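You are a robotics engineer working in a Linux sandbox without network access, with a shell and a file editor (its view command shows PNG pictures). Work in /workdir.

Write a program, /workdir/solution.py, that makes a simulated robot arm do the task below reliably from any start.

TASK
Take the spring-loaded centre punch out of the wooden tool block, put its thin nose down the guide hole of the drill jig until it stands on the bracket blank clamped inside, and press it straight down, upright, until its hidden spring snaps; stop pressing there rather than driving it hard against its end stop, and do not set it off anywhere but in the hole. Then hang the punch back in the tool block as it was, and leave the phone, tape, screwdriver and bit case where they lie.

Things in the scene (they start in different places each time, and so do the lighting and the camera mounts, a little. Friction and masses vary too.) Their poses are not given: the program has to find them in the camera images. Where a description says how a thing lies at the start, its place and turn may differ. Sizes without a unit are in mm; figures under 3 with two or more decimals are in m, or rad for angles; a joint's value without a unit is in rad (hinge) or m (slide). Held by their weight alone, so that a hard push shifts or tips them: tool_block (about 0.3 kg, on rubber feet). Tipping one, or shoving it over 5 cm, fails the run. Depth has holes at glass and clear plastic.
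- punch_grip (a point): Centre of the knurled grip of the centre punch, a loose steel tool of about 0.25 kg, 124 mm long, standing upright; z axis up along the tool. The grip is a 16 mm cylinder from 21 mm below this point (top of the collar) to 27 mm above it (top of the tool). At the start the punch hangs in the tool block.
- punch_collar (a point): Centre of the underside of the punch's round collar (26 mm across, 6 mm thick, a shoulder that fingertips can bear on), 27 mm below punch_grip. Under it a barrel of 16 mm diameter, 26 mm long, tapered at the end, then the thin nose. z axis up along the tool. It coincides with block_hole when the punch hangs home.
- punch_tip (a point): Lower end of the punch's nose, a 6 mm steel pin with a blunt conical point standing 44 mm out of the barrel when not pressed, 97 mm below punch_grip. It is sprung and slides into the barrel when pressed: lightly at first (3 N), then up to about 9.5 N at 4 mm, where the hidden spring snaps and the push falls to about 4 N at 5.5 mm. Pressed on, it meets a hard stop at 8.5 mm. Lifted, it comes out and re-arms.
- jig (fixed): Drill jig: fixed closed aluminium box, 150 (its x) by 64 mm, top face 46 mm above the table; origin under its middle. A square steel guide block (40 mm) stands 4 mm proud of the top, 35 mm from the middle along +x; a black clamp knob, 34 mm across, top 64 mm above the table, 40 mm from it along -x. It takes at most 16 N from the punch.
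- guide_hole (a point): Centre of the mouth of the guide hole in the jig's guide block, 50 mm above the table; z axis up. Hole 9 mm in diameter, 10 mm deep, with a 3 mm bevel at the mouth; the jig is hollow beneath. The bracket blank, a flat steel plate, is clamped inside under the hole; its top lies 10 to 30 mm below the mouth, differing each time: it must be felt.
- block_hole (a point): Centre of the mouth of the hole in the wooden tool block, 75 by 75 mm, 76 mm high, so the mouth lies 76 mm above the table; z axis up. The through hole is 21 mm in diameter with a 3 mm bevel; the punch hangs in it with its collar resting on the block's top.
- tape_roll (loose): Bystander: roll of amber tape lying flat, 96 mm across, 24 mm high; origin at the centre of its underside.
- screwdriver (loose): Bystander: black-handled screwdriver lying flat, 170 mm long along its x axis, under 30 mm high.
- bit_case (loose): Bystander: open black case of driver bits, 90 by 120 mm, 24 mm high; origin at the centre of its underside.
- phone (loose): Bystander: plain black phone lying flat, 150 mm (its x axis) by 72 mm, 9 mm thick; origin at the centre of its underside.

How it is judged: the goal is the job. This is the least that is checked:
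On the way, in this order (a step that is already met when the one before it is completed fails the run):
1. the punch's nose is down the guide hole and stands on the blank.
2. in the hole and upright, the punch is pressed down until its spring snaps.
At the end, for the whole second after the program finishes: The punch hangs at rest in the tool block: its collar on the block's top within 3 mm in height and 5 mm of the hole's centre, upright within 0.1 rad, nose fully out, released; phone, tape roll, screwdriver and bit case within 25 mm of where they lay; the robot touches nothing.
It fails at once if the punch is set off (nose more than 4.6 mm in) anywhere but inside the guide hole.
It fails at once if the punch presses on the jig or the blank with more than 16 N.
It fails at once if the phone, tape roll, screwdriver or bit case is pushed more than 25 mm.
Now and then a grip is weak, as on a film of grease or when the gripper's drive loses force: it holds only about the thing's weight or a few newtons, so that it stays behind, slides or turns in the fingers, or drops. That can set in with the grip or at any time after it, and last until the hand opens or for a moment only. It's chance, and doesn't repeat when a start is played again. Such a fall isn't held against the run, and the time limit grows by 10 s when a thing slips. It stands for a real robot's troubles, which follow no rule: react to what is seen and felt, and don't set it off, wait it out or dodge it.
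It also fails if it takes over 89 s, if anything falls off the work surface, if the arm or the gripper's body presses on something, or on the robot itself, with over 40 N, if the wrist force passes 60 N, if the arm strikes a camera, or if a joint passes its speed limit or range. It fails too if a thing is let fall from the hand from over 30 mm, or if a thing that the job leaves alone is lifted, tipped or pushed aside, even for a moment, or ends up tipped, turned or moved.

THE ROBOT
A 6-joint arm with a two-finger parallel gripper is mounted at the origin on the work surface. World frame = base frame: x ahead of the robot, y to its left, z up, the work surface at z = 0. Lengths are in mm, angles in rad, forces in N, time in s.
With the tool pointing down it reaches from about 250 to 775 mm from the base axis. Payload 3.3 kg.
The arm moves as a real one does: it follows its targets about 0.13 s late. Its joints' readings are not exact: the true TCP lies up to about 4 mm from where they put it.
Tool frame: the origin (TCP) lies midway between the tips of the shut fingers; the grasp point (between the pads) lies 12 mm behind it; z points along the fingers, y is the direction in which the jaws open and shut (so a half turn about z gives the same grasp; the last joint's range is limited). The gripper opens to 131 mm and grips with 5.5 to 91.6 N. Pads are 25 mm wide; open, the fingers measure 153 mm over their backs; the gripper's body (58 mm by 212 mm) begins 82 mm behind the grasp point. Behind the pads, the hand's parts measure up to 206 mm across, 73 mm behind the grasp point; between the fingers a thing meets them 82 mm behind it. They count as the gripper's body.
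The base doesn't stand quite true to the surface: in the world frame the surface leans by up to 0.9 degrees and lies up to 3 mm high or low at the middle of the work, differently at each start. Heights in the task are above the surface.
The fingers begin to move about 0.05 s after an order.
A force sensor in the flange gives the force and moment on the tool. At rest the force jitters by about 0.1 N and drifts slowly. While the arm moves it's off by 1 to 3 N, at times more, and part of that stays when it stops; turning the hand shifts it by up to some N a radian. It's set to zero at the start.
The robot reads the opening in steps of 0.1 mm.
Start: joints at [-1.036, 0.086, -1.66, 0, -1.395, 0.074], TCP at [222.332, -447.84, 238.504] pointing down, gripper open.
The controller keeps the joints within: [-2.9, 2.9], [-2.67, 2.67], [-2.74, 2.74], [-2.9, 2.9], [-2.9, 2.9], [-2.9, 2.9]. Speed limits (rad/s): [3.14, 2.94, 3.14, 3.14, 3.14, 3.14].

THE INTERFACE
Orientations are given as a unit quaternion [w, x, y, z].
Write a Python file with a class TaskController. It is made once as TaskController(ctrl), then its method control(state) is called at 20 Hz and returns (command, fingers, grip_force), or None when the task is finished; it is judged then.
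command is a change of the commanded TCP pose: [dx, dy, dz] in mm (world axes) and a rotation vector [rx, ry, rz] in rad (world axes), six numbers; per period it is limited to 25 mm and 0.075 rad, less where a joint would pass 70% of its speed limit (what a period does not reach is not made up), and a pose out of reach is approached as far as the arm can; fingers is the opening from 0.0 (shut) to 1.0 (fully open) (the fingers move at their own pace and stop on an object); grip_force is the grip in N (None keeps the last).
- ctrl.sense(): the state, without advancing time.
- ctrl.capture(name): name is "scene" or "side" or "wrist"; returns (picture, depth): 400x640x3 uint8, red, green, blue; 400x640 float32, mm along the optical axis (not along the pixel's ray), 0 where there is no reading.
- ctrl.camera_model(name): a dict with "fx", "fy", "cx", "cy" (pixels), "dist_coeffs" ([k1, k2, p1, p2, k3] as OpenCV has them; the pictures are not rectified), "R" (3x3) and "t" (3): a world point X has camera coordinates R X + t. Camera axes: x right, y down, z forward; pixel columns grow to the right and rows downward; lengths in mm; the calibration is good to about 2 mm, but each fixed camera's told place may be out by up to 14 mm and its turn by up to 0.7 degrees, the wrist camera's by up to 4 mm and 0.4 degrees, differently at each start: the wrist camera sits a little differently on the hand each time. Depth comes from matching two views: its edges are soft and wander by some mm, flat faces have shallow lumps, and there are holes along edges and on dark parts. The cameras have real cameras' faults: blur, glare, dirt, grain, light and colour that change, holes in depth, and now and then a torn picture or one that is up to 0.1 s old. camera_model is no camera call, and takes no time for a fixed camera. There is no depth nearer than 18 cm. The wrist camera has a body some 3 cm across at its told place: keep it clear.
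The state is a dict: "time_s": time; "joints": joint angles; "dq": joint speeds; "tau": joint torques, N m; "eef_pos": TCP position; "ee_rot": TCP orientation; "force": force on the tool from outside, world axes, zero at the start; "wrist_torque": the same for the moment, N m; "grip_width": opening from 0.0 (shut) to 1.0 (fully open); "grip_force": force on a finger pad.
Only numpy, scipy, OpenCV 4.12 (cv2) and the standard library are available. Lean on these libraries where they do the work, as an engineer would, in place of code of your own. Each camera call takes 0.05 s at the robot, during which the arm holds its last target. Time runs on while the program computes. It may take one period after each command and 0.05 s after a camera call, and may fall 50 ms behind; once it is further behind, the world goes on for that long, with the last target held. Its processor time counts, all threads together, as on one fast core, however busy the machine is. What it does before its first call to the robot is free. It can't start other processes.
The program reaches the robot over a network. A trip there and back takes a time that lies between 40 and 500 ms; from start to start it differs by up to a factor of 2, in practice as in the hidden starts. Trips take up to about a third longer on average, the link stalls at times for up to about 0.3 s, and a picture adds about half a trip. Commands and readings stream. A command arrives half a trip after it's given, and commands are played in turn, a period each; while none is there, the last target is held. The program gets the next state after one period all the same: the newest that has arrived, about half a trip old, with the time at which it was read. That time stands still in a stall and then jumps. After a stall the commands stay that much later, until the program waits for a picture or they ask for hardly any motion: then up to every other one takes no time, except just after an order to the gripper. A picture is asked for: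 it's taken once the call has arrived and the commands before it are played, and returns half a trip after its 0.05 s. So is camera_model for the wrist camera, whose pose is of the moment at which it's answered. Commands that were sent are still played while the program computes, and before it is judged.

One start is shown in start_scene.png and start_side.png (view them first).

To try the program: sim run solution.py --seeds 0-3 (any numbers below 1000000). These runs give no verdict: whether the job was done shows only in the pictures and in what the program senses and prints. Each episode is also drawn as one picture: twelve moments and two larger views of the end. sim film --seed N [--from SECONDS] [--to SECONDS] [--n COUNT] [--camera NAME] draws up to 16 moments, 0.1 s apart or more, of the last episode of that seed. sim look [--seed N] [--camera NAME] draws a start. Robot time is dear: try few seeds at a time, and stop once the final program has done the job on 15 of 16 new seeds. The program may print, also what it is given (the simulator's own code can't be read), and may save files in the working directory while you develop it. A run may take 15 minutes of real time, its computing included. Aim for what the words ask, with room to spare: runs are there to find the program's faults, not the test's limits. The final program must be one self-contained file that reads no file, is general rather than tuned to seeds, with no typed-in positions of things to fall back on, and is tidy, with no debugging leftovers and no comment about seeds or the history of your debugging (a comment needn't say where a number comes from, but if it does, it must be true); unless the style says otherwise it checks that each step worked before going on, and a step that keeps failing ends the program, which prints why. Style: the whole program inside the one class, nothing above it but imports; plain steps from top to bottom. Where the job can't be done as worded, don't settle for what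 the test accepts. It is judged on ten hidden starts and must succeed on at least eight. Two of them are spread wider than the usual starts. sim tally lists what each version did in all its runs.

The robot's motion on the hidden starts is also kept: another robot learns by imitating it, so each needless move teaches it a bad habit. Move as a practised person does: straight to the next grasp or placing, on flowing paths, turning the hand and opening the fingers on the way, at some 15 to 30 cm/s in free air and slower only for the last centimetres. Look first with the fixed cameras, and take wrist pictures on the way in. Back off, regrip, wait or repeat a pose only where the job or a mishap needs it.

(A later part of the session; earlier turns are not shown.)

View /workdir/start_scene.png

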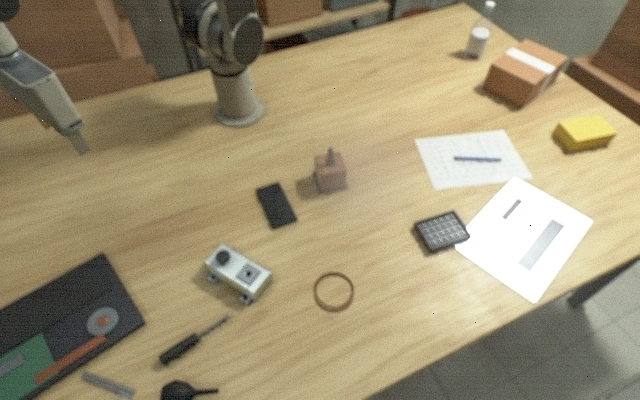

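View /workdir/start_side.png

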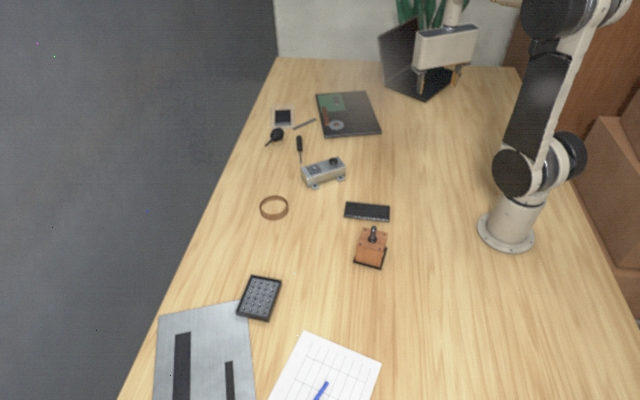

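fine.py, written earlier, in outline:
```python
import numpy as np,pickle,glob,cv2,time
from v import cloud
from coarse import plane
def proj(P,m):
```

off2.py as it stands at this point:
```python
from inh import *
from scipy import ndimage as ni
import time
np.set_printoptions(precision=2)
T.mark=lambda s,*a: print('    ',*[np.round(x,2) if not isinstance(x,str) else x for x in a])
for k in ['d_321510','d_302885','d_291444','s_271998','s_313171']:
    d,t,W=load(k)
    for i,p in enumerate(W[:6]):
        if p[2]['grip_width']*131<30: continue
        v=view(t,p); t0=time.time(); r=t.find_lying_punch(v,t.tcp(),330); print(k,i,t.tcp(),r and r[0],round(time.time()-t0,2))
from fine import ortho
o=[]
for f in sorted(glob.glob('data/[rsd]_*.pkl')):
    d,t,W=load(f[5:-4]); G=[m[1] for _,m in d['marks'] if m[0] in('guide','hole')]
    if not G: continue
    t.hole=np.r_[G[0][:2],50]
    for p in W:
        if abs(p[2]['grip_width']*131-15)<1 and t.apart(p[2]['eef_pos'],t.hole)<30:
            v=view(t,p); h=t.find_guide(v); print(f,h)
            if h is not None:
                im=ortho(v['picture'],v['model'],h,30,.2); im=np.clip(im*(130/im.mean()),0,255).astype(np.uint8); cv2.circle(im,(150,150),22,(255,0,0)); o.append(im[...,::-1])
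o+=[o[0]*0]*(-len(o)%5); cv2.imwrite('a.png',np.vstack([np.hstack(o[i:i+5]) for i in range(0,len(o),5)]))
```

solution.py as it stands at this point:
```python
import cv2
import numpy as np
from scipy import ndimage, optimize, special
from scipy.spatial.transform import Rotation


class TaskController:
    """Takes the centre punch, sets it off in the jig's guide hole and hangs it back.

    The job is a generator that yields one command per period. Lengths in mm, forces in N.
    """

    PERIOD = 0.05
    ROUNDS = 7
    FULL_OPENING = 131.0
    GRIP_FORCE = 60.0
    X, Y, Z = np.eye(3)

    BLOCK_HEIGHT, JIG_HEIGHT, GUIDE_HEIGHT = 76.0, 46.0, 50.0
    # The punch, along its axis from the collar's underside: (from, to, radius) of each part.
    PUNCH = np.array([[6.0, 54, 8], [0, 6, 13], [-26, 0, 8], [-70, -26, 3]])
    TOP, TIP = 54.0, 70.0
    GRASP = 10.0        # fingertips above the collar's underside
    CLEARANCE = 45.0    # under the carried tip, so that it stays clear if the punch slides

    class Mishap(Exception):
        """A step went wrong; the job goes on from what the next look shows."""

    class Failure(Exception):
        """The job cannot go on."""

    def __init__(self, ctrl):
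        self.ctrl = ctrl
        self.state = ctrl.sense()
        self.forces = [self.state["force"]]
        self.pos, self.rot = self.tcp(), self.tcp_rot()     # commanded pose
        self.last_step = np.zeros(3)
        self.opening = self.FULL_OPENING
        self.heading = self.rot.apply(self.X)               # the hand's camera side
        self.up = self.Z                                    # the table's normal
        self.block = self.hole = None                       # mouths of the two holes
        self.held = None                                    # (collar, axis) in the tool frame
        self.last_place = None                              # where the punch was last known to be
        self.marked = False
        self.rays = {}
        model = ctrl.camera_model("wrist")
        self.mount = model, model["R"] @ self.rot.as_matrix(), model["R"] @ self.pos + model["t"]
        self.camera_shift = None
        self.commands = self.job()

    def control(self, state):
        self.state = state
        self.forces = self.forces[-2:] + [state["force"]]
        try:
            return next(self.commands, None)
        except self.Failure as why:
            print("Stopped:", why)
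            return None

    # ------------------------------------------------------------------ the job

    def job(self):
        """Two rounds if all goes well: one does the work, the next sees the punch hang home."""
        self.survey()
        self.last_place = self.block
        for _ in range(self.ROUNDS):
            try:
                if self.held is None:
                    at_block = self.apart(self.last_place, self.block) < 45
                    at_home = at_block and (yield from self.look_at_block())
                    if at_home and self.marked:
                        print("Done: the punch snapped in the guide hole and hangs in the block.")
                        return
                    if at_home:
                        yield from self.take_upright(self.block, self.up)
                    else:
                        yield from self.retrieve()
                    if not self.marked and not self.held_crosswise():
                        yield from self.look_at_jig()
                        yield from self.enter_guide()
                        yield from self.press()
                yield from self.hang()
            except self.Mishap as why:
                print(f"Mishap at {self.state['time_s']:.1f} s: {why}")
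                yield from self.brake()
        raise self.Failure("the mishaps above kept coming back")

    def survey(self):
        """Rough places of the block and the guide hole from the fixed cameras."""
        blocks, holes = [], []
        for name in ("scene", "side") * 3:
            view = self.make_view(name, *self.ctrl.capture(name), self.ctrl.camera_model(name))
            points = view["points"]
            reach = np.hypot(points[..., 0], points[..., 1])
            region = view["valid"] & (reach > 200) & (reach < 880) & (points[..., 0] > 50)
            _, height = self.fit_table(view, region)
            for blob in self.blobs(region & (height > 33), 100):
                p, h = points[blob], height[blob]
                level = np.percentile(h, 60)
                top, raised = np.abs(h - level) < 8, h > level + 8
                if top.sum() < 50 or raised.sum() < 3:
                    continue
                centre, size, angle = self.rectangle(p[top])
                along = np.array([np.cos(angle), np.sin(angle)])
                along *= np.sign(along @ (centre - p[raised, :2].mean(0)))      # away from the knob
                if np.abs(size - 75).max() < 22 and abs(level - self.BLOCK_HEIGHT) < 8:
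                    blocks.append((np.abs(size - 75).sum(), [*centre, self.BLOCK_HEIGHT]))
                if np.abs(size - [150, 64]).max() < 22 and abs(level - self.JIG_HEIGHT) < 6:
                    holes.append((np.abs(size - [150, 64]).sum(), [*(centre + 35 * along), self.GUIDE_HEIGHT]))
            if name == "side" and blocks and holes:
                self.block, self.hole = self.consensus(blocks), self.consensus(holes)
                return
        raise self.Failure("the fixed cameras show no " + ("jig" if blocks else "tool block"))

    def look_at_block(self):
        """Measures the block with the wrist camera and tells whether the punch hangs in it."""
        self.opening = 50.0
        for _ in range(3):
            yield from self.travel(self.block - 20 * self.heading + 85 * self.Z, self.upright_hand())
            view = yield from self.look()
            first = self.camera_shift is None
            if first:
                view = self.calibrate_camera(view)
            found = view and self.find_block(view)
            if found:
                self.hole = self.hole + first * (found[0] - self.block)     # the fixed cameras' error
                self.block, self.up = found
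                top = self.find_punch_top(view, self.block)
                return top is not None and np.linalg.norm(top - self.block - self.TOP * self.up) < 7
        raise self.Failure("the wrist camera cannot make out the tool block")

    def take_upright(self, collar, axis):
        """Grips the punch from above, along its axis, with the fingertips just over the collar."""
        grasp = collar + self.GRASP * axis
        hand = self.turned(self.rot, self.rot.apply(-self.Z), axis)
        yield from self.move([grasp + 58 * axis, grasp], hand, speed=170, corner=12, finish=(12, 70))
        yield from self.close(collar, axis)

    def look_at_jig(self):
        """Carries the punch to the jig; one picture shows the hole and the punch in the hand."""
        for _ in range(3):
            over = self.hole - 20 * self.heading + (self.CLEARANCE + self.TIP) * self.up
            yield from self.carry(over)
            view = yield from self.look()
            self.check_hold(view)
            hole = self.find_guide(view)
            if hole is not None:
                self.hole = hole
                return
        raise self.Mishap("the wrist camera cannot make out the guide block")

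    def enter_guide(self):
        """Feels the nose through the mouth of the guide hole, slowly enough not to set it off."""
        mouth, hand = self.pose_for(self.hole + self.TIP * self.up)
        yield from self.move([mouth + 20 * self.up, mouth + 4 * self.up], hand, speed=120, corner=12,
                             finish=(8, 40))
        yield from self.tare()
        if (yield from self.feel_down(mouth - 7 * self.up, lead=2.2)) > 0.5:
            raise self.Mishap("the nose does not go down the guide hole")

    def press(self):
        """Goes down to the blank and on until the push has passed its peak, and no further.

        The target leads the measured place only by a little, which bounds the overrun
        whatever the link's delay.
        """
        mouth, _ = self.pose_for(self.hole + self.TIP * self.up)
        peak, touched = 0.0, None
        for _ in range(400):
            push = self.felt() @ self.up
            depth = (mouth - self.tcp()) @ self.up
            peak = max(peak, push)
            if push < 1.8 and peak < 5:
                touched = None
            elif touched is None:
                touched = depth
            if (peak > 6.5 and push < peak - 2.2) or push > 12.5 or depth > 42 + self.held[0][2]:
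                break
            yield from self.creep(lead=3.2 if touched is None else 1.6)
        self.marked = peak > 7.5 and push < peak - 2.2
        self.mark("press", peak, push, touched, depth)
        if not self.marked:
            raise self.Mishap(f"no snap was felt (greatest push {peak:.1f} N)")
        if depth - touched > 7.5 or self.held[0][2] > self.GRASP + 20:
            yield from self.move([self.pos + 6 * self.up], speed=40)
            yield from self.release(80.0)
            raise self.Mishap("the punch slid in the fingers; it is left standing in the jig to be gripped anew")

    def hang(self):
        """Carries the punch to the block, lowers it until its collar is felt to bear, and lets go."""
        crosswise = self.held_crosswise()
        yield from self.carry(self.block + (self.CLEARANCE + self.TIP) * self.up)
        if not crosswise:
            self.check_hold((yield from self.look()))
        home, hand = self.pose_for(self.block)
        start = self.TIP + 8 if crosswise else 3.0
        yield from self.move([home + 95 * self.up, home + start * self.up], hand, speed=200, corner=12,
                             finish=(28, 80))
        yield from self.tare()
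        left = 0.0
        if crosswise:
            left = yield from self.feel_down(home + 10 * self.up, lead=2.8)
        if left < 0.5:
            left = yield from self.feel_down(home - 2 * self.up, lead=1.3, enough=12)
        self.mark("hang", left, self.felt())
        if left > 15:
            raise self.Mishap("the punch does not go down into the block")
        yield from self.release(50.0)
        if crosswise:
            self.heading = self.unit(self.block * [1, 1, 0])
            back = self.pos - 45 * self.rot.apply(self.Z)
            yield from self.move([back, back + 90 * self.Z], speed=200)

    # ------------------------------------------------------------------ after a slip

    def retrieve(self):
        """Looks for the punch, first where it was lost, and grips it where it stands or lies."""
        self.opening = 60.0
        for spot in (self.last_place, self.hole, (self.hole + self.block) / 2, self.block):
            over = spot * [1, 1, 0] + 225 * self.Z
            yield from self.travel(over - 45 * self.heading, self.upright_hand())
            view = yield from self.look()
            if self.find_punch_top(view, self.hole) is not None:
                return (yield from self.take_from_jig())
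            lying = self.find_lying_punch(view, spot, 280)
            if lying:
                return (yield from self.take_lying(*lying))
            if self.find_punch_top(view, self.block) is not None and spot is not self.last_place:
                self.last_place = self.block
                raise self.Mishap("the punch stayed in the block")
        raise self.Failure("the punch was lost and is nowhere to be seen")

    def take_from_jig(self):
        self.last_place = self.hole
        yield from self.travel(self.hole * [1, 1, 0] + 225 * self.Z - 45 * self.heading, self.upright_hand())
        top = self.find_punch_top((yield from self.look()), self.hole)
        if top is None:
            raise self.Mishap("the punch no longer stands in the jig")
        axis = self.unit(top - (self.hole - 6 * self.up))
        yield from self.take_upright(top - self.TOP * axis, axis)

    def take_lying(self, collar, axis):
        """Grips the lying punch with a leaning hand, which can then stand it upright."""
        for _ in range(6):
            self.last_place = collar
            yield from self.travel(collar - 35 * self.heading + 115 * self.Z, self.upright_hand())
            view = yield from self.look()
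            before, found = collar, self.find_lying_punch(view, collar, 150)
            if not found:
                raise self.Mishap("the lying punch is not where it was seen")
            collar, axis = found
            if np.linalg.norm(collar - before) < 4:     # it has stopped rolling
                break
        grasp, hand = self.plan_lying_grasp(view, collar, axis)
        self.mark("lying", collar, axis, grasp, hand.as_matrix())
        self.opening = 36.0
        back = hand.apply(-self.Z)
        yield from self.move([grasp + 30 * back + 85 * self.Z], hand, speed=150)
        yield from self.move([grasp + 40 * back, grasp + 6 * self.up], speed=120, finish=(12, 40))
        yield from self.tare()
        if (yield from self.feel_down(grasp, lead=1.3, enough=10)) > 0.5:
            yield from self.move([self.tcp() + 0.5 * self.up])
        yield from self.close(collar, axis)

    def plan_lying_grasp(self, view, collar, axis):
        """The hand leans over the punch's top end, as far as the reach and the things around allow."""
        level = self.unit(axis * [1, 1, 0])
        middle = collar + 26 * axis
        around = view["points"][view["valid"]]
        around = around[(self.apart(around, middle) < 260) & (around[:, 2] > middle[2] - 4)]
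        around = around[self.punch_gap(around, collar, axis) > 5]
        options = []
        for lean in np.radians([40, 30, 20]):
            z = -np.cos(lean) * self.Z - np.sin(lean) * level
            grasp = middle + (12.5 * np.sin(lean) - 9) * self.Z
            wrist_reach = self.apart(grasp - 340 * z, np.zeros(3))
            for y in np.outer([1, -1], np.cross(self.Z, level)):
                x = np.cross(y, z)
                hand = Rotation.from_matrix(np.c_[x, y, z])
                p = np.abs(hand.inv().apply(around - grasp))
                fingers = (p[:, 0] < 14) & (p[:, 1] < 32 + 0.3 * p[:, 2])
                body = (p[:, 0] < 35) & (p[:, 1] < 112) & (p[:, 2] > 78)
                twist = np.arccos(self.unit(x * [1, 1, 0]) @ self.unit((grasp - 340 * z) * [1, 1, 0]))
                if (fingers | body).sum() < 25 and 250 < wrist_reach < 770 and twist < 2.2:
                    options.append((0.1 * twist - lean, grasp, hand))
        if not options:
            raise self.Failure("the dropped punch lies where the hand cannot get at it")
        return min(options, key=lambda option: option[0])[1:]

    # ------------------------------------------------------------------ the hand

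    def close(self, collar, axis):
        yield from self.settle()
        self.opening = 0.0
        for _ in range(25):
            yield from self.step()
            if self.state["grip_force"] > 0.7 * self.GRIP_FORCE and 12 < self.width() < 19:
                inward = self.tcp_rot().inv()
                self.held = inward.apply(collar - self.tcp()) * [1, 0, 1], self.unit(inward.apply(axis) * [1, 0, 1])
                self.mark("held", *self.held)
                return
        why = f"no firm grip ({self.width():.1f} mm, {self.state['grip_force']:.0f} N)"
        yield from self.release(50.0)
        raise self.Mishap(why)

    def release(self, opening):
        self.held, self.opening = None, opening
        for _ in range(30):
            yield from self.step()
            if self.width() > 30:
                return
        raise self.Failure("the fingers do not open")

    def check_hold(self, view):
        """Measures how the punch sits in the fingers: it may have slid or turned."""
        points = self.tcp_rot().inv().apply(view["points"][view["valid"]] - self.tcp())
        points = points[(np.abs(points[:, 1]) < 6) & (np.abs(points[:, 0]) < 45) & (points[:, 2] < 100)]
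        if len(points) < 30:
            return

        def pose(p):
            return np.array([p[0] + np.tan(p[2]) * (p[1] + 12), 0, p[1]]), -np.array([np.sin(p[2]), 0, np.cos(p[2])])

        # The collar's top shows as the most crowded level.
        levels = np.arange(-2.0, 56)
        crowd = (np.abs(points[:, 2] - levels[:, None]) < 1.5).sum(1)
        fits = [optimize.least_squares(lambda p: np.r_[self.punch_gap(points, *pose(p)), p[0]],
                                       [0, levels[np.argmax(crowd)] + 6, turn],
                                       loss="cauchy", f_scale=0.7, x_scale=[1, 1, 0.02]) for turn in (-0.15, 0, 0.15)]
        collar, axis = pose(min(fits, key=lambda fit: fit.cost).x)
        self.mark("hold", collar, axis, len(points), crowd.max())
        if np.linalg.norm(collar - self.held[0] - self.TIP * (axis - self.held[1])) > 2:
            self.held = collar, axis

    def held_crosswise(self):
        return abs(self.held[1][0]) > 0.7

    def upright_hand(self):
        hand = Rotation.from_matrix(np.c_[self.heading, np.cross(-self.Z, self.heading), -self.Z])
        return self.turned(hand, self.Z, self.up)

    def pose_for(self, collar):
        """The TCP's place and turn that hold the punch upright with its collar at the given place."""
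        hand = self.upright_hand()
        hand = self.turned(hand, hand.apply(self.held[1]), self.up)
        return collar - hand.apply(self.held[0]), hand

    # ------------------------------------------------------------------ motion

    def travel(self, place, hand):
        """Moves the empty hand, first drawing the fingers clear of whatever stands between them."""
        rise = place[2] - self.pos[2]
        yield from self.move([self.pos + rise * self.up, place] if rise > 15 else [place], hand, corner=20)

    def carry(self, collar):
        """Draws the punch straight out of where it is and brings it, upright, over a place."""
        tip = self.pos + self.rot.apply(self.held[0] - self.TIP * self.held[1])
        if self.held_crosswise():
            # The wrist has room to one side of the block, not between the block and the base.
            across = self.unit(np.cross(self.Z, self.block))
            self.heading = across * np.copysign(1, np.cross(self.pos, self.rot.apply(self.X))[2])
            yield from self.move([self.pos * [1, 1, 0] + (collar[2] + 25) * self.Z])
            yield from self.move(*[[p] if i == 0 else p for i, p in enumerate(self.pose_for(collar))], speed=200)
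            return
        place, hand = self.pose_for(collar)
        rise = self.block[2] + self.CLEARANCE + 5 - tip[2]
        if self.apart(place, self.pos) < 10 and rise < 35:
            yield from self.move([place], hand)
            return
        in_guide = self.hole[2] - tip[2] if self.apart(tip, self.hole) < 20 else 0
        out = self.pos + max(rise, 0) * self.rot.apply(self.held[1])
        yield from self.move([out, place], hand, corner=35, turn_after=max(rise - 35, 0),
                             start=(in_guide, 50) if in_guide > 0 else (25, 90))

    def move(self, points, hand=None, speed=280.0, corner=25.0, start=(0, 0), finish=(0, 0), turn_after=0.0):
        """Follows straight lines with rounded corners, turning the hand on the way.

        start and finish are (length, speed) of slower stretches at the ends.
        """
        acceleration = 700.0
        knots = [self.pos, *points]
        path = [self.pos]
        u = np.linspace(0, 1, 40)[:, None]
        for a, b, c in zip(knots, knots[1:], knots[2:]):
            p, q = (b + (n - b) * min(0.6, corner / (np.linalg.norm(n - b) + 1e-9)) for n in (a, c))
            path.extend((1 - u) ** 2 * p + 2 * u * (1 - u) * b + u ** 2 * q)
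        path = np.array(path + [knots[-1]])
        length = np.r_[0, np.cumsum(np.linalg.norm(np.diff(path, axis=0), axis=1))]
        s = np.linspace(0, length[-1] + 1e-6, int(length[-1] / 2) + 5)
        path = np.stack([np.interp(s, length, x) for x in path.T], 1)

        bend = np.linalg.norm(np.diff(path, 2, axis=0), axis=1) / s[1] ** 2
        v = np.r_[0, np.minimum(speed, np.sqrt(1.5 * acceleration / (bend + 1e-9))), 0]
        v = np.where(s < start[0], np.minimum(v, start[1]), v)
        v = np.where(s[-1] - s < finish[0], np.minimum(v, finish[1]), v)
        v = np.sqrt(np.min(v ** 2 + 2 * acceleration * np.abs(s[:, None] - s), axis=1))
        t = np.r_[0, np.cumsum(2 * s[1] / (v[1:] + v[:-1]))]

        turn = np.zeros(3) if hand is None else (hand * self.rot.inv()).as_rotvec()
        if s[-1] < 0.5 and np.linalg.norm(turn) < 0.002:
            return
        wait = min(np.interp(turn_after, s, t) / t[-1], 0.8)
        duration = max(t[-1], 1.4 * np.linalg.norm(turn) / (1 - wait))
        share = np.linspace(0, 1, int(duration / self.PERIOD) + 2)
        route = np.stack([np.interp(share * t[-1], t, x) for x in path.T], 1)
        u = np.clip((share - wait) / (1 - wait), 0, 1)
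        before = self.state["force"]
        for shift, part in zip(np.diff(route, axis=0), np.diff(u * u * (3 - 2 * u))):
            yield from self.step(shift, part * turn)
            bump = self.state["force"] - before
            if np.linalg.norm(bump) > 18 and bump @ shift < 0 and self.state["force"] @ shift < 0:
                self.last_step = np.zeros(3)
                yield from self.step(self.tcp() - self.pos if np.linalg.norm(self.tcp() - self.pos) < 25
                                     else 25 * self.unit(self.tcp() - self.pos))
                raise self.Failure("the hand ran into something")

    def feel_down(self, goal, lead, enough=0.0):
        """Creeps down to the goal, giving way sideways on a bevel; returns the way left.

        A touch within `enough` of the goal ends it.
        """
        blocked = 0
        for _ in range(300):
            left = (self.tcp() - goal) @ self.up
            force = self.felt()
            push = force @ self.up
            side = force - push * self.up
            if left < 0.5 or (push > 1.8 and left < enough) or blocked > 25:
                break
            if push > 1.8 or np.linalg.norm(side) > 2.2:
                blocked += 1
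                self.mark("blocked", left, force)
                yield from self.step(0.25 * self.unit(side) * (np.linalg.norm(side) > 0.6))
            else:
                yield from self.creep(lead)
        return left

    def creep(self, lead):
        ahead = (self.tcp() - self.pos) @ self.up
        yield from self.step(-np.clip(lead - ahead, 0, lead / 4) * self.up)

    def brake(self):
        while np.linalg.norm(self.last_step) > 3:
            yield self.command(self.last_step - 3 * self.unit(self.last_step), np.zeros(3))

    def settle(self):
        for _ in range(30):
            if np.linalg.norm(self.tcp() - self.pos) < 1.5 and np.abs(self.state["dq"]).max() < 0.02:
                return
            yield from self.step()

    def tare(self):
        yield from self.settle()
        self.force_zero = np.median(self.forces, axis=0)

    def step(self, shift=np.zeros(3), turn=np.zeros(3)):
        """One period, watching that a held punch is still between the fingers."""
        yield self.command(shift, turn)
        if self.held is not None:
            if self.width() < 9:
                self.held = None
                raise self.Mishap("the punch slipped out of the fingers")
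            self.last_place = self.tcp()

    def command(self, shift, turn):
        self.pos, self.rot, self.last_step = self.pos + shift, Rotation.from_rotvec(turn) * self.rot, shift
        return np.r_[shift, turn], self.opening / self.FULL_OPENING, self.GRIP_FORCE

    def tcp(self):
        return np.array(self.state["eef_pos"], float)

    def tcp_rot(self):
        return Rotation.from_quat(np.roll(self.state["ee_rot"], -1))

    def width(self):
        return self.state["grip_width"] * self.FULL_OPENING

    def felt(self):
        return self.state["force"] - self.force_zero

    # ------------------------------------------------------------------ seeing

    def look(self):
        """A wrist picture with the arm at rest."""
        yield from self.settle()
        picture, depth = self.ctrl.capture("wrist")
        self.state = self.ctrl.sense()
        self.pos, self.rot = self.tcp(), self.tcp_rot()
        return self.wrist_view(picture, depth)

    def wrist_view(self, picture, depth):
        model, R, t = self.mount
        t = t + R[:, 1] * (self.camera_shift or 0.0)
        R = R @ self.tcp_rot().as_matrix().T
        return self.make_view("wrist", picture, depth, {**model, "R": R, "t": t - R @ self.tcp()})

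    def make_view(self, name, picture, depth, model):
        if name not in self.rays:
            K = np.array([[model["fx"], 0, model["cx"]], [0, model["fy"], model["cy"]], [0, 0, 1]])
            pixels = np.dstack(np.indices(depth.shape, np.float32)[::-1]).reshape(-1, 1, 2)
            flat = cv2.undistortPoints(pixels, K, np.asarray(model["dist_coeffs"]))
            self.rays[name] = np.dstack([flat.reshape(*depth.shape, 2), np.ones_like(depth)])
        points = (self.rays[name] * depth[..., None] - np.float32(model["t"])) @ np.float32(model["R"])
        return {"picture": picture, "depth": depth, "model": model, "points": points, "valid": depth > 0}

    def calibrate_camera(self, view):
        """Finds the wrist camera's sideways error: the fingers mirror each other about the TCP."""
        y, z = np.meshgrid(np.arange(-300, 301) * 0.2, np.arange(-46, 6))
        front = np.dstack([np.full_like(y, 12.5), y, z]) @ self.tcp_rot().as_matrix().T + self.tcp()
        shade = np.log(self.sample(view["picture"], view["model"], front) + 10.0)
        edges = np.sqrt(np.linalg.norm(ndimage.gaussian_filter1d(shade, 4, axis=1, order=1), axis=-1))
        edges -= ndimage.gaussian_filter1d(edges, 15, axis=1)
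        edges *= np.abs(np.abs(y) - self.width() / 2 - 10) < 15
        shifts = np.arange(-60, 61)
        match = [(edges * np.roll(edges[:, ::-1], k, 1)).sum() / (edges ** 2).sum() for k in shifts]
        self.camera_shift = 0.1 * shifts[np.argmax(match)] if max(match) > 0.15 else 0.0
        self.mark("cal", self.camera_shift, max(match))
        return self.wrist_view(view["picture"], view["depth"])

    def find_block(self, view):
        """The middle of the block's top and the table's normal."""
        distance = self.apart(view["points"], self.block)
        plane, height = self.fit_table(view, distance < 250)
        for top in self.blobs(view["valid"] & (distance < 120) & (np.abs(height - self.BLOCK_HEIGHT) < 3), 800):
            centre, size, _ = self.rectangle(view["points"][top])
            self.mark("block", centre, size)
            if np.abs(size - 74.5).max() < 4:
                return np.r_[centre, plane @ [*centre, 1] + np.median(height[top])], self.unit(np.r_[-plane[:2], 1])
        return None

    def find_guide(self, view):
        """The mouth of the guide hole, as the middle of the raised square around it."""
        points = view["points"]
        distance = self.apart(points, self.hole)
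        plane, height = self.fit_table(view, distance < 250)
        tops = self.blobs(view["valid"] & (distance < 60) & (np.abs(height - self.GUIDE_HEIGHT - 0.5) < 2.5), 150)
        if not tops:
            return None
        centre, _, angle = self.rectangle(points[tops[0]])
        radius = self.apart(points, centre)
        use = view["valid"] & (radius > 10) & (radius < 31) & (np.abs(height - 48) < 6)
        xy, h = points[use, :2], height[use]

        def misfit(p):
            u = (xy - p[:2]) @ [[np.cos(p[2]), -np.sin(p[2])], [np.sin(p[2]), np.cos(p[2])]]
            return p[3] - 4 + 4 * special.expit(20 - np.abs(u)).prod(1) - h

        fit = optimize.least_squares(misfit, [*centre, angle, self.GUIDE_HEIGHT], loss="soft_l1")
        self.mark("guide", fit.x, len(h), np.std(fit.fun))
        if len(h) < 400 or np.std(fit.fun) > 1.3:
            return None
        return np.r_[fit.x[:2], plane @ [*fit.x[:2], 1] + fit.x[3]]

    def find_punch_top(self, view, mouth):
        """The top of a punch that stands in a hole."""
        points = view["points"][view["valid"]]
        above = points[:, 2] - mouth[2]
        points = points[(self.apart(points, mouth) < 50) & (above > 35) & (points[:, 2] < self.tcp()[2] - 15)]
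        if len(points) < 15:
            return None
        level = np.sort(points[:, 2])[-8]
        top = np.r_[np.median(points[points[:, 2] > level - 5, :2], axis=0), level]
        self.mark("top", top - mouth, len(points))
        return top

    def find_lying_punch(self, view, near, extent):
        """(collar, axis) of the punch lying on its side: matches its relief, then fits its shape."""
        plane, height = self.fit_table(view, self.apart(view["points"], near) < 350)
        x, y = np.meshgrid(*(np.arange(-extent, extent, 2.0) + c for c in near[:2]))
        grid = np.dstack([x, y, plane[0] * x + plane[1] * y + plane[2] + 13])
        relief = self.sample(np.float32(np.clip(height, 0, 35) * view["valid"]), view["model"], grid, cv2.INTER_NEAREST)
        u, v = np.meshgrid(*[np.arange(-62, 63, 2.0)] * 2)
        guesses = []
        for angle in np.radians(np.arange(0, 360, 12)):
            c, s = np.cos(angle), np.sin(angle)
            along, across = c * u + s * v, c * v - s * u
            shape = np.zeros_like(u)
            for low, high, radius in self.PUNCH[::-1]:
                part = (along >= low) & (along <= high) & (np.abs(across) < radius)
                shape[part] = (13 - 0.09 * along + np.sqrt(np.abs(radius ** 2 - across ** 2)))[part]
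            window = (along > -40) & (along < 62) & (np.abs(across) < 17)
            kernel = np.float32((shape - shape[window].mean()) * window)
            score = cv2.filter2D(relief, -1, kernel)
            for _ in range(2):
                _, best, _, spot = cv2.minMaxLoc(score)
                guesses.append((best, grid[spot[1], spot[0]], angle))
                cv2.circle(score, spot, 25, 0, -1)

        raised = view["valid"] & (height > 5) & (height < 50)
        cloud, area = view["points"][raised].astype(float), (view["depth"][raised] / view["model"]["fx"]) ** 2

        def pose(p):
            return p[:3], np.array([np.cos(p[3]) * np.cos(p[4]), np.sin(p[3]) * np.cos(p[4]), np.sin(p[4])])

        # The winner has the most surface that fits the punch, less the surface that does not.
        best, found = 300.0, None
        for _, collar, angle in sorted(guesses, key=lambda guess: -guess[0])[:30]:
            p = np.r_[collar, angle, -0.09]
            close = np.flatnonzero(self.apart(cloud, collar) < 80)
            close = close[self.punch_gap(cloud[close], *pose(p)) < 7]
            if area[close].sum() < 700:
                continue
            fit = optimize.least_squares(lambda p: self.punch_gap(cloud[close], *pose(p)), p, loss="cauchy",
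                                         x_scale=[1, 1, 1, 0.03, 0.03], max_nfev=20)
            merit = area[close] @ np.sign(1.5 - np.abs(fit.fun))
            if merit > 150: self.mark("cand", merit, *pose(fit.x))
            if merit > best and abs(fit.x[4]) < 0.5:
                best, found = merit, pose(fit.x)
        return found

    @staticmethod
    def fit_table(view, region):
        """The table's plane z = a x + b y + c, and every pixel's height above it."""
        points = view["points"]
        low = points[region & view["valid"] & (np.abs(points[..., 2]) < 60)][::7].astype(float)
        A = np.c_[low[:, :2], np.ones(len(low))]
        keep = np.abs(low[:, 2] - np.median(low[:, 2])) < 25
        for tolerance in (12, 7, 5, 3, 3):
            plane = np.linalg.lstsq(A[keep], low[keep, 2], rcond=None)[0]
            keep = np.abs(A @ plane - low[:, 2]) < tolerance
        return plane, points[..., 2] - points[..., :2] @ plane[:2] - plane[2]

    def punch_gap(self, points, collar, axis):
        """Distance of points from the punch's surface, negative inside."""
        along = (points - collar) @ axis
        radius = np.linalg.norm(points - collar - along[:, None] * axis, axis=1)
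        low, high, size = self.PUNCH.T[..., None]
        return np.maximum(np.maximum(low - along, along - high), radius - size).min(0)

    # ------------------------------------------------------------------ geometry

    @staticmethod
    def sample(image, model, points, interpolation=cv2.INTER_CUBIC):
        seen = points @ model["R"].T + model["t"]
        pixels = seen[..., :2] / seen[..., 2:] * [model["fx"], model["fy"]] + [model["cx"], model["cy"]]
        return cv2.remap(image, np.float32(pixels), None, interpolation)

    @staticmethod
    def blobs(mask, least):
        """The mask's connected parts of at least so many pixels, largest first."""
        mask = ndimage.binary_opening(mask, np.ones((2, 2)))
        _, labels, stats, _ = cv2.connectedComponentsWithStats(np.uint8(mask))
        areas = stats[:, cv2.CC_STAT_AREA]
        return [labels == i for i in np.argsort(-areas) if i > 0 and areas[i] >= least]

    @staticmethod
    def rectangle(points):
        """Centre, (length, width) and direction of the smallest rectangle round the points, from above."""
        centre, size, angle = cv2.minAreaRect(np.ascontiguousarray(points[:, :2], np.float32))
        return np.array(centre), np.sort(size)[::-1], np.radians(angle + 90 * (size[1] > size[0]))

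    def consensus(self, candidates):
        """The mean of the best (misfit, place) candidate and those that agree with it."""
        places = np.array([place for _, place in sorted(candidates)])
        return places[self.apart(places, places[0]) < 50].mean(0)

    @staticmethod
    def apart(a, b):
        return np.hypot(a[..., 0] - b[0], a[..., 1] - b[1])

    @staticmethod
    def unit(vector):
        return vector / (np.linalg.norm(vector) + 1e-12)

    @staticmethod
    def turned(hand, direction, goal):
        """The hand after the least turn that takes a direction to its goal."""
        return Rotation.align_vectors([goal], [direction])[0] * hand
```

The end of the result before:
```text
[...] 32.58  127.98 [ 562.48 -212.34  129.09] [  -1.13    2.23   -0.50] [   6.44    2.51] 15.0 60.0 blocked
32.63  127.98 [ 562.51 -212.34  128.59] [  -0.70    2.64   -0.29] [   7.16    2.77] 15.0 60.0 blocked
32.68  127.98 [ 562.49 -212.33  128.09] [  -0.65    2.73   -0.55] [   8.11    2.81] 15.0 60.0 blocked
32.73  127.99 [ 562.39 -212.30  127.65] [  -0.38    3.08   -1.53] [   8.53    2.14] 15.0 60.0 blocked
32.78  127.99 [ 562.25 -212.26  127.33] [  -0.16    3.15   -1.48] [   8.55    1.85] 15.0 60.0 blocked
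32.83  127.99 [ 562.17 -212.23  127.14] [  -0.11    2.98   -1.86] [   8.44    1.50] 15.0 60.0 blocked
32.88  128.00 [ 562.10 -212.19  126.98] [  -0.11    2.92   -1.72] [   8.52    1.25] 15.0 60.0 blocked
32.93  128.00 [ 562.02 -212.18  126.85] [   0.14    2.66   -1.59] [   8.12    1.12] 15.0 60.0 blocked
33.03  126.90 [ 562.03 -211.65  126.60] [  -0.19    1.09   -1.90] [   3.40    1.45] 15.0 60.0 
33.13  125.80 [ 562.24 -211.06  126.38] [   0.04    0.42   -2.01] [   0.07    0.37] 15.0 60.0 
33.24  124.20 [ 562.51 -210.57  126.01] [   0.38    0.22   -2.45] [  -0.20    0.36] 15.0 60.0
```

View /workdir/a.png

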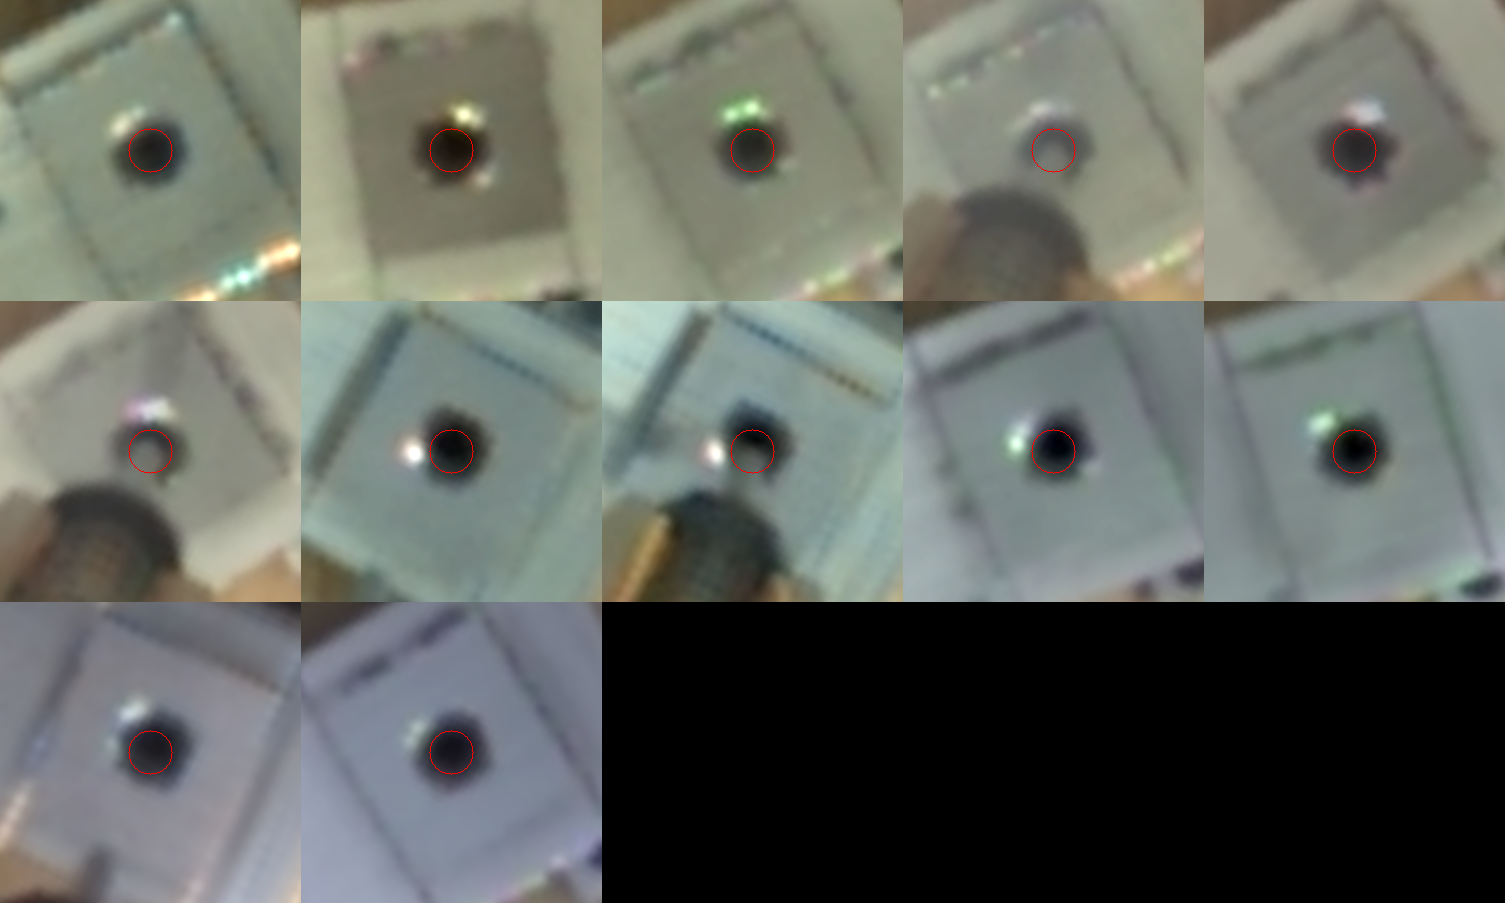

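```bash
cd /workdir; python3 - <<'E'
s=open('solution.py').read()
def rep(a,b):
    global s
    assert s.count(a)==1,(s.count(a),a); s=s.replace(a,b)
def span(a,b,new):
    global s
    i=s.index(a); j=s.index(b,i); s=s[:i]+new+s[j:]

rep('''        for _ in range(3):
            yield from self.travel(self.block - 20 * self.heading + 85''','''        for back in (22, 45, 70):
            yield from self.travel(self.block - back * self.heading + 85''')
rep("found = view and self.find_block(view)","found = self.find_block(view)")
rep('''            first = self.camera_shift is None
            if first:
                view = self.calibrate_camera(view)
''','''            if self.camera_shift is None:
                view = self.calibrate_camera(view)
''')
rep('''                self.hole = self.hole + first * (found[0] - self.block)     # the fixed cameras' error
''','''                if self.up is self.Z:       # the first sight also shows the fixed cameras' error
                    self.hole = self.hole + found[0] - self.block
''')
rep('''        for _ in range(3):
            over = self.hole - 20 * self.heading + (self.CLEARANCE + self.TIP) * self.up
            yield from self.carry(over)
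''','''        for back in (20, 45, 70):
            yield from self.carry(self.hole - back * self.heading + (self.CLEARANCE + self.TIP) * self.up)
''')
rep("push > 12.5","push > 13")
rep("self.release(80.0)","self.release(60.0)")
span("    def retrieve(self):","    # ------------------------------------------------------------------ the hand",'''    def retrieve(self):
        """Looks for the punch, first where it was lost, and grips it where it stands or lies."""
        self.opening = 60.0
        for spot in (self.last_place, self.hole, (self.hole + self.block) / 2, self.block):
            yield from self.travel(spot * [1, 1, 0] - 50 * self.heading + 225 * self.Z, self.upright_hand())
            view = yield from self.look()
            for mouth in (self.hole, self.block):
                top = self.find_punch_top(view, mouth)
                if top is not None and self.apart(spot, mouth) < 80:
                    self.last_place = mouth
                    axis = self.unit(top - (mouth - 6 * self.up))
                    return (yield from self.take_upright(top - self.TOP * axis, axis))
            lying = self.find_lying_punch(view, spot, 280)
            if lying:
                return (yield from self.take_lying(lying[0]))
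        raise self.Failure("the punch was lost and is nowhere to be seen")

    def take_lying(self, collar):
        """Grips the lying punch with a leaning hand, which can then stand it upright.

        Where there is no room to lean, the punch is first moved to a clear part of the table.
        """
        for _ in range(8):
            self.last_place = collar
            yield from self.travel(collar - 35 * self.heading + 120 * self.Z, self.upright_hand())
            view = yield from self.look()
            found = self.find_lying_punch(view, collar, 150)
            if not found:
                raise self.Mishap("the lying punch is not where it was seen")
            collar, axis = found
            if np.linalg.norm(collar - self.last_place) > 5:    # it may still be rolling
                continue
            lean, grasp, hand = self.plan_lying_grasp(view, collar, axis)
            self.mark("lying", lean, collar, axis, grasp)
            self.opening = 36.0
            back = hand.apply(-self.Z)
            yield from self.move([grasp + 30 * back + 90 * self.Z], hand, speed=150)
            yield from self.move([grasp + 40 * back, grasp + 6 * self.up], speed=150, finish=(12, 40))
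            yield from self.touch_down(grasp)
            yield from self.close(collar, axis)
            if lean > 0:
                return
            shift = self.find_clear_spot(view, collar + 30 * axis)
            place, collar = self.tcp() + shift, collar + shift
            yield from self.move([self.pos + 110 * self.Z, place + 110 * self.Z, place + 6 * self.up],
                                 speed=200, finish=(12, 40))
            yield from self.touch_down(place)
            yield from self.release(40.0)
        raise self.Mishap("the lying punch does not come to rest")

    def plan_lying_grasp(self, view, collar, axis):
        """The hand leans over the punch's top end, as far as the reach and the things around allow."""
        level = self.unit(axis * [1, 1, 0])
        around = view["points"][view["valid"]]
        around = around[(self.apart(around, collar) < 280) & (around[:, 2] > collar[2] - 6)]
        around = around[self.punch_gap(around, collar, axis) > 5]
        for lean, along in ((0.7, 26), (0.5, 26), (0.35, 26), (0, 22), (0, -15)):
            z = -np.cos(lean) * self.Z - np.sin(lean) * level
            grasp = collar + along * axis + (12.5 * np.sin(lean) - 8) * self.Z
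            wrist = (grasp - self.WRIST * z) * [1, 1, 0]
            y = np.cross(self.Z, level)
            if np.cross(y, z) @ wrist < 0:      # of the two half turns, the one amid the last joint's range
                y = -y
            hand = Rotation.from_matrix(np.c_[np.cross(y, z), y, z])
            p = np.abs(hand.inv().apply(around - grasp))
            fingers = (p[:, 0] < 14) & (p[:, 1] < 28 + 0.3 * p[:, 2])
            body = (p[:, 0] < 35) & (p[:, 1] < 112) & (p[:, 2] > 78)
            if (fingers | body).sum() < 25 and 250 < np.linalg.norm(wrist) < 770:
                return lean, grasp, hand
        raise self.Failure("the dropped punch lies where the hand cannot get at it")

    def touch_down(self, place):
        yield from self.tare()
        if (yield from self.feel_down(place, lead=1.3, enough=10)) > 0.5:
            yield from self.move([self.tcp() + 0.6 * self.up])

''')
rep('''    GRIP_FORCE = 60.0
''','''    GRIP_FORCE = 60.0
    WRIST = 340.0       # roughly how far the wrist lies behind the TCP
''')
span('''        fits = [optimize.least_squares(lambda p: np.r_[self.punch_gap''','''    def held_crosswise''','''        starts = [[0, levels[np.argmax(crowd)] + 6, turn] for turn in (-0.15, 0, 0.15)]
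        fits = [optimize.least_squares(lambda p: np.r_[self.punch_gap(points, *pose(p)), p[0]], start,
                                       loss="cauchy", f_scale=0.7, x_scale=[1, 1, 0.02])
                for start in [[0, self.held[0][2], 0]] + starts]
        best = min(fits, key=lambda fit: fit.cost)
        collar, axis = pose((fits[0] if fits[0].cost < 1.2 * best.cost else best).x)
        tip = collar - self.TIP * axis
        nose_seen = np.sum((self.punch_gap(points, collar, axis) < 1.5) & ((points - tip) @ axis < 35)) >= 5
        self.mark("hold", collar, axis, tip, len(points), crowd.max(), nose_seen, [f.cost for f in fits])
        if not nose_seen and np.linalg.norm(tip - self.held[0] + self.TIP * self.held[1]) < 4:
            return
        if np.linalg.norm(axis - self.held[1]) < 0.03:      # not worth turning the hand for
            axis = self.held[1]
        self.held = tip + self.TIP * axis, axis

''')
rep("abs(self.held[1][0]) > 0.7","abs(self.held[1][0]) > 0.55")
span("        tip = self.pos + self.rot.apply(self.held[0] - self.TIP","    def move(",'''        if self.held_crosswise():
            # The wrist has room to one side of the block, not between the block and the base.
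            side = np.copysign(1, np.cross(self.pos, self.rot.apply(self.X))[2])
            self.heading = side * self.unit(np.cross(self.Z, self.block))
            place, hand = self.pose_for(collar)
            yield from self.move([self.pos * [1, 1, 0] + (collar[2] + 25) * self.Z], speed=200)
            yield from self.move([place], hand, speed=200)
            return
        place, hand = self.pose_for(collar)
        tip = self.pos + self.rot.apply(self.held[0] - self.TIP * self.held[1])
        rise = self.block[2] + self.CLEARANCE + 5 - tip[2]
        if rise < 35 and self.apart(place, self.pos) < 60:
            yield from self.move([place], hand)
            return
        in_guide = self.hole[2] - tip[2] if self.apart(tip, self.hole) < 20 else 0
        out = self.pos + max(rise, 0) * self.rot.apply(self.held[1])
        yield from self.move([out, place], hand, corner=35, turn_after=max(rise - 35, 0),
                             start=(in_guide, 50) if in_guide > 0 else (25, 90))

''')
span("            if np.linalg.norm(bump) > 18","    def feel_down",'''            if np.linalg.norm(bump) > 18 and max(bump @ shift, self.state["force"] @ shift) < 0:
                yield from self.move([self.tcp() - 10 * self.unit(shift)])
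                raise self.Mishap("the hand ran into something")

''')
rep("np.clip(lead - ahead, 0, lead / 4)","np.clip(lead - ahead, 0.02, lead / 4)")
rep('''    def creep(self, lead):
''','''    def creep(self, lead):
        """One period downward, with the target at most about `lead` below the measured place."""
''')
rep('(distance < 60) & (np.abs(height - self.GUIDE','(distance < 100) & (np.abs(height - self.GUIDE')
span("        plane, height = self.fit_table(view, self.apart(view[\"points\"], near) < 350)","        u, v = np.meshgrid(*[np.arange(-62",'''        grid, relief, height = self.relief(view, near, extent)
        relief = np.clip(np.nan_to_num(relief), 0, 35)
''')
rep('''            score = cv2.filter2D(relief, -1, kernel)
''','''            total, squares = (cv2.filter2D(r, -1, np.float32(window)) for r in (relief, relief ** 2))
            spread = np.maximum(squares - total ** 2 / window.sum(), (kernel ** 2).sum() / 2)
            score = cv2.filter2D(relief, -1, kernel) / np.sqrt(spread)
''')
rep("best, found = 300.0, None","best, found = 550.0, None")
rep("[:30]","[:20]")
rep('''    @staticmethod
    def fit_table''','''    def find_clear_spot(self, view, start):
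        """The shift along the table from a place to a near one with bare table all round, well in reach."""
        grid, relief, _ = self.relief(view, start, 300)
        bare = ndimage.median_filter(np.abs(relief) < 4, 3)
        room = 2 * ndimage.distance_transform_edt(np.pad(bare, 1))[1:-1, 1:-1]
        off_reach = np.maximum(np.abs(self.apart(grid, np.zeros(2)) - 500) - 70, 0)
        merit = np.minimum(room, 100) - off_reach - 0.1 * self.apart(grid, start)
        best = np.unravel_index(np.argmax(merit), merit.shape)
        if room[best] < 55:
            raise self.Failure("there is no clear place to lay the punch down")
        shift = (grid[best] - start) * [1, 1, 0]
        return shift - (shift @ self.up) * self.Z

    def relief(self, view, near, extent):
        """A 2 mm grid at a lying punch's level, the heights seen on it, and those of all pixels."""
        plane, height = self.fit_table(view, self.apart(view["points"], near) < 350)
        x, y = np.meshgrid(*(np.arange(-extent, extent, 2.0) + c for c in near[:2]))
        grid = np.dstack([x, y, plane[0] * x + plane[1] * y + plane[2] + 13])
        known = np.float32(np.where(view["valid"], height, np.nan))
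        return grid, self.sample(known, view["model"], grid, cv2.INTER_NEAREST), height

    @staticmethod
    def fit_table''')
rep("np.float32(pixels), None, interpolation)","np.float32(pixels), None, interpolation, borderValue=np.nan)")
open('solution.py','w').write(s)
E
sed -i '/^from fine import/,$d' off2.py; cat >> off2.py <<'E'
d,t,W=load('d_321510'); v=view(t,W[3]); c,a=t.find_lying_punch(v,t.tcp(),150); print(t.plan_lying_grasp(v,c,a)[:2], t.find_clear_spot(v,c+30*a))
for f in sorted(glob.glob('data/[rs]_*.pkl')):
    d,t,W=load(f[5:-4]); v=view(t,W[2]); t.held=(np.array([0,0,10.]),-t.Z); t.check_hold(v)
E
python3 off2.py
```

```text
d_321510 0 [458.57 -70.2  161.66] None 0.6
     cand 764.79 [559.83  86.86  17.59] [ 0.61  0.79 -0.08]
     cand 246.4 [563.    91.09  17.84] [-0.58 -0.81 -0.01]
     cand 947.65 [559.47  85.91  17.79] [ 0.6   0.8  -0.08]
d_321510 1 [530.71 115.25 225.07] [559.47  85.91  17.79] 0.65
     cand 153.61 [562.41  91.6   17.89] [-0.66 -0.75  0.  ]
     cand 908.8 [558.71  86.22  17.66] [ 0.6   0.79 -0.08]
     cand 311.34 [562.15  91.36  17.77] [-0.6  -0.8  -0.01]
     cand 1013.25 [558.83  86.05  17.77] [ 0.6   0.8  -0.08]
d_321510 2 [597.64 205.69 224.93] [558.83  86.05  17.77] 0.69
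     cand 928.98 [560.42  87.28  18.27] [ 0.59  0.8  -0.1 ]
     cand 320.44 [563.92  92.52  18.27] [-0.57 -0.82  0.01]
     cand 1103.4 [560.49  87.18  18.33] [ 0.59  0.8  -0.1 ]
     cand 156.25 [732.95 270.24  19.12] [ 0.9  -0.43 -0.01]
d_321510 3 [543.17 118.75 132.57] [560.49  87.18  18.33] 0.72
     cand 864.97 [560.21  87.21  18.3 ] [ 0.6   0.79 -0.1 ]
     cand 156.34 [563.35  91.99  18.31] [-0.67 -0.74  0.03]
     cand 202.67 [563.89  92.18  18.08] [-0.6 -0.8  0. ]
     cand 938.82 [560.15  86.89  18.38] [ 0.6  0.8 -0.1]
d_321510 4 [588.65 157.2  136.3 ] [560.15  86.89  18.38] 0.67
     cand 949.61 [560.19  87.07  18.06] [ 0.6  0.8 -0.1]
     cand 272.65 [563.19  91.77  18.16] [-0.58 -0.81 -0.  ]
     cand 1112.68 [560.23  86.97  18.16] [ 0.59  0.8  -0.1 ]
d_321510 5 [544.93 119.17 132.29] [560.23  86.97  18.16] 0.67
d_302885 0 [524.7  232.79 161.96] None 0.59
     cand 817.17 [552.02  14.87  16.51] [ 0.09 -0.99  0.09]
     cand 419.26 [554.42 -11.15  19.18] [-0.09  0.99 -0.09]
     cand 605.59 [552.12  15.    16.64] [ 0.08 -0.99  0.08]
     cand 491.75 [554.54 -11.27  19.24] [-0.09  0.99 -0.09]
     cand 781.82 [552.    14.78  16.62] [ 0.09 -0.99  0.09]
d_302885 1 [528.    66.98 224.73] [552.02  14.87  16.51] 0.64
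     cand 846.75 [552.42  14.07  16.86] [ 0.09 -0.99  0.1 ]
     cand 362.82 [554.95 -12.87  19.64] [-0.08  0.99 -0.09]
     cand 875.82 [552.36  14.09  16.94] [ 0.1  -0.99  0.1 ]
     cand 492.36 [554.89 -11.25  19.54] [-0.09  0.99 -0.1 ]
d_302885 2 [536.9   46.91 132.34] [552.36  14.09  16.94] 0.66
     cand 250.59 [ 728.5  -403.98   25.46] [ 0.18  0.98 -0.04]
     cand 420.88 [ 728.11 -403.04   25.35] [-0.16 -0.99 -0.02]
     cand 265.14 [ 727.82 -408.21   25.24] [ 0.24  0.97 -0.03]
     cand 325.86 [ 728.6  -398.57   25.63] [ 0.14  0.99 -0.  ]
     cand 370.53 [ 728.39 -403.66   25.29] [-0.19 -0.98 -0.01]
d_291444 0 [ 606.53 -179.12  161.  ] None 0.69
     cand 1044.82 [615.35  26.51  18.69] [ 0.57  0.82 -0.08]
     cand 1000.14 [615.31  26.58  18.72] [ 0.58  0.81 -0.08]
     cand 246.1 [618.88  31.24  18.8 ] [-0.64 -0.77  0.01]
d_291444 1 [641.2   21.73 225.68] [615.35  26.51  18.69] 0.6
     cand 1109.19 [614.71  25.8   19.58] [ 0.57  0.82 -0.09]
     cand 1098.28 [614.72  25.87  19.59] [ 0.57  0.82 -0.09]
     cand 259.01 [618.14  31.45  19.48] [-0.55 -0.84  0.  ]
     cand 267.28 [618.61  30.64  19.58] [-0.62 -0.79  0.  ]
d_291444 2 [600.14  57.66 133.94] [614.71  25.8   19.58] 0.6
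     cand 466.58 [ 726.57 -398.34   24.36] [-0.08 -1.    0.  ]
     cand 290.57 [ 725.25 -426.2    25.16] [ 0.06  1.   -0.03]
     cand 506.94 [ 726.4  -426.53   25.  ] [-0.01  1.   -0.03]
     cand 278.41 [ 726.98 -406.76   24.61] [ 0.   -1.    0.01]
     cand 584.79 [ 726.81 -398.34   24.1 ] [-0.13 -0.99 -0.02]
d_291444 3 [ 591.02 -198.82  167.95] [ 726.81 -398.34   24.1 ] 0.62
     cand 459.32 [ 710.54 -352.63   28.5 ] [ 0.52 -0.85  0.03]
     cand 426.3 [ 721.01 -371.94   29.52] [-0.47  0.88 -0.05]
     cand 481.93 [ 709.62 -352.99   28.56] [ 0.43 -0.9   0.01]
     cand 335.07 [ 718.25 -368.41   29.49] [-0.43  0.9  -0.06]
     cand 310.35 [ 714.74 -358.04   28.81] [-0.56  0.82 -0.04]
s_271998 0 [ 559.39 -232.63  162.02] None 0.67
     cand 356.51 [ 709.28 -351.15   27.96] [ 0.52 -0.85  0.01]
     cand 482.4 [ 720.19 -372.43   28.84] [-0.47  0.88 -0.04]
     cand 300.71 [ 702.71 -339.25   27.49] [ 0.54 -0.84  0.  ]
     cand 375.85 [ 627.93 -485.67   17.65] [-0.23  0.97 -0.01]
     cand 274.01 [ 712.09 -358.8    28.41] [ 0.41 -0.91 -0.02]
s_271998 3 [ 558.37 -237.3   169.46] None 0.68
s_313171 0 [ 530.54 -118.98  161.82] None 0.58
s_313171 3 [ 532.91 -128.28  163.18] None 0.58
     cand 928.98 [560.42  87.28  18.27] [ 0.59  0.8  -0.1 ]
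     cand 320.44 [563.92  92.52  18.27] [-0.57 -0.82  0.01]
     cand 1103.4 [560.49  87.18  18.33] [ 0.59  0.8  -0.1 ]
Traceback (most recent call last):
  File "/workdir/off2.py", line 11, in <module>
    d,t,W=load('d_321510'); v=view(t,W[3]); c,a=t.find_lying_punch(v,t.tcp(),150); print(t.plan_lying_grasp(v,c,a)[:2], t.find_clear_spot(v,c+30*a))
                                                                                         ~~~~~~~~~~~~~~~~~~^^^^^^^
  File "/workdir/solution.py", line 285, in plan_lying_grasp
    raise self.Failure("the dropped punch lies where the hand cannot get at it")
solution.TaskController.Failure: the dropped punch lies where the hand cannot get at it
```

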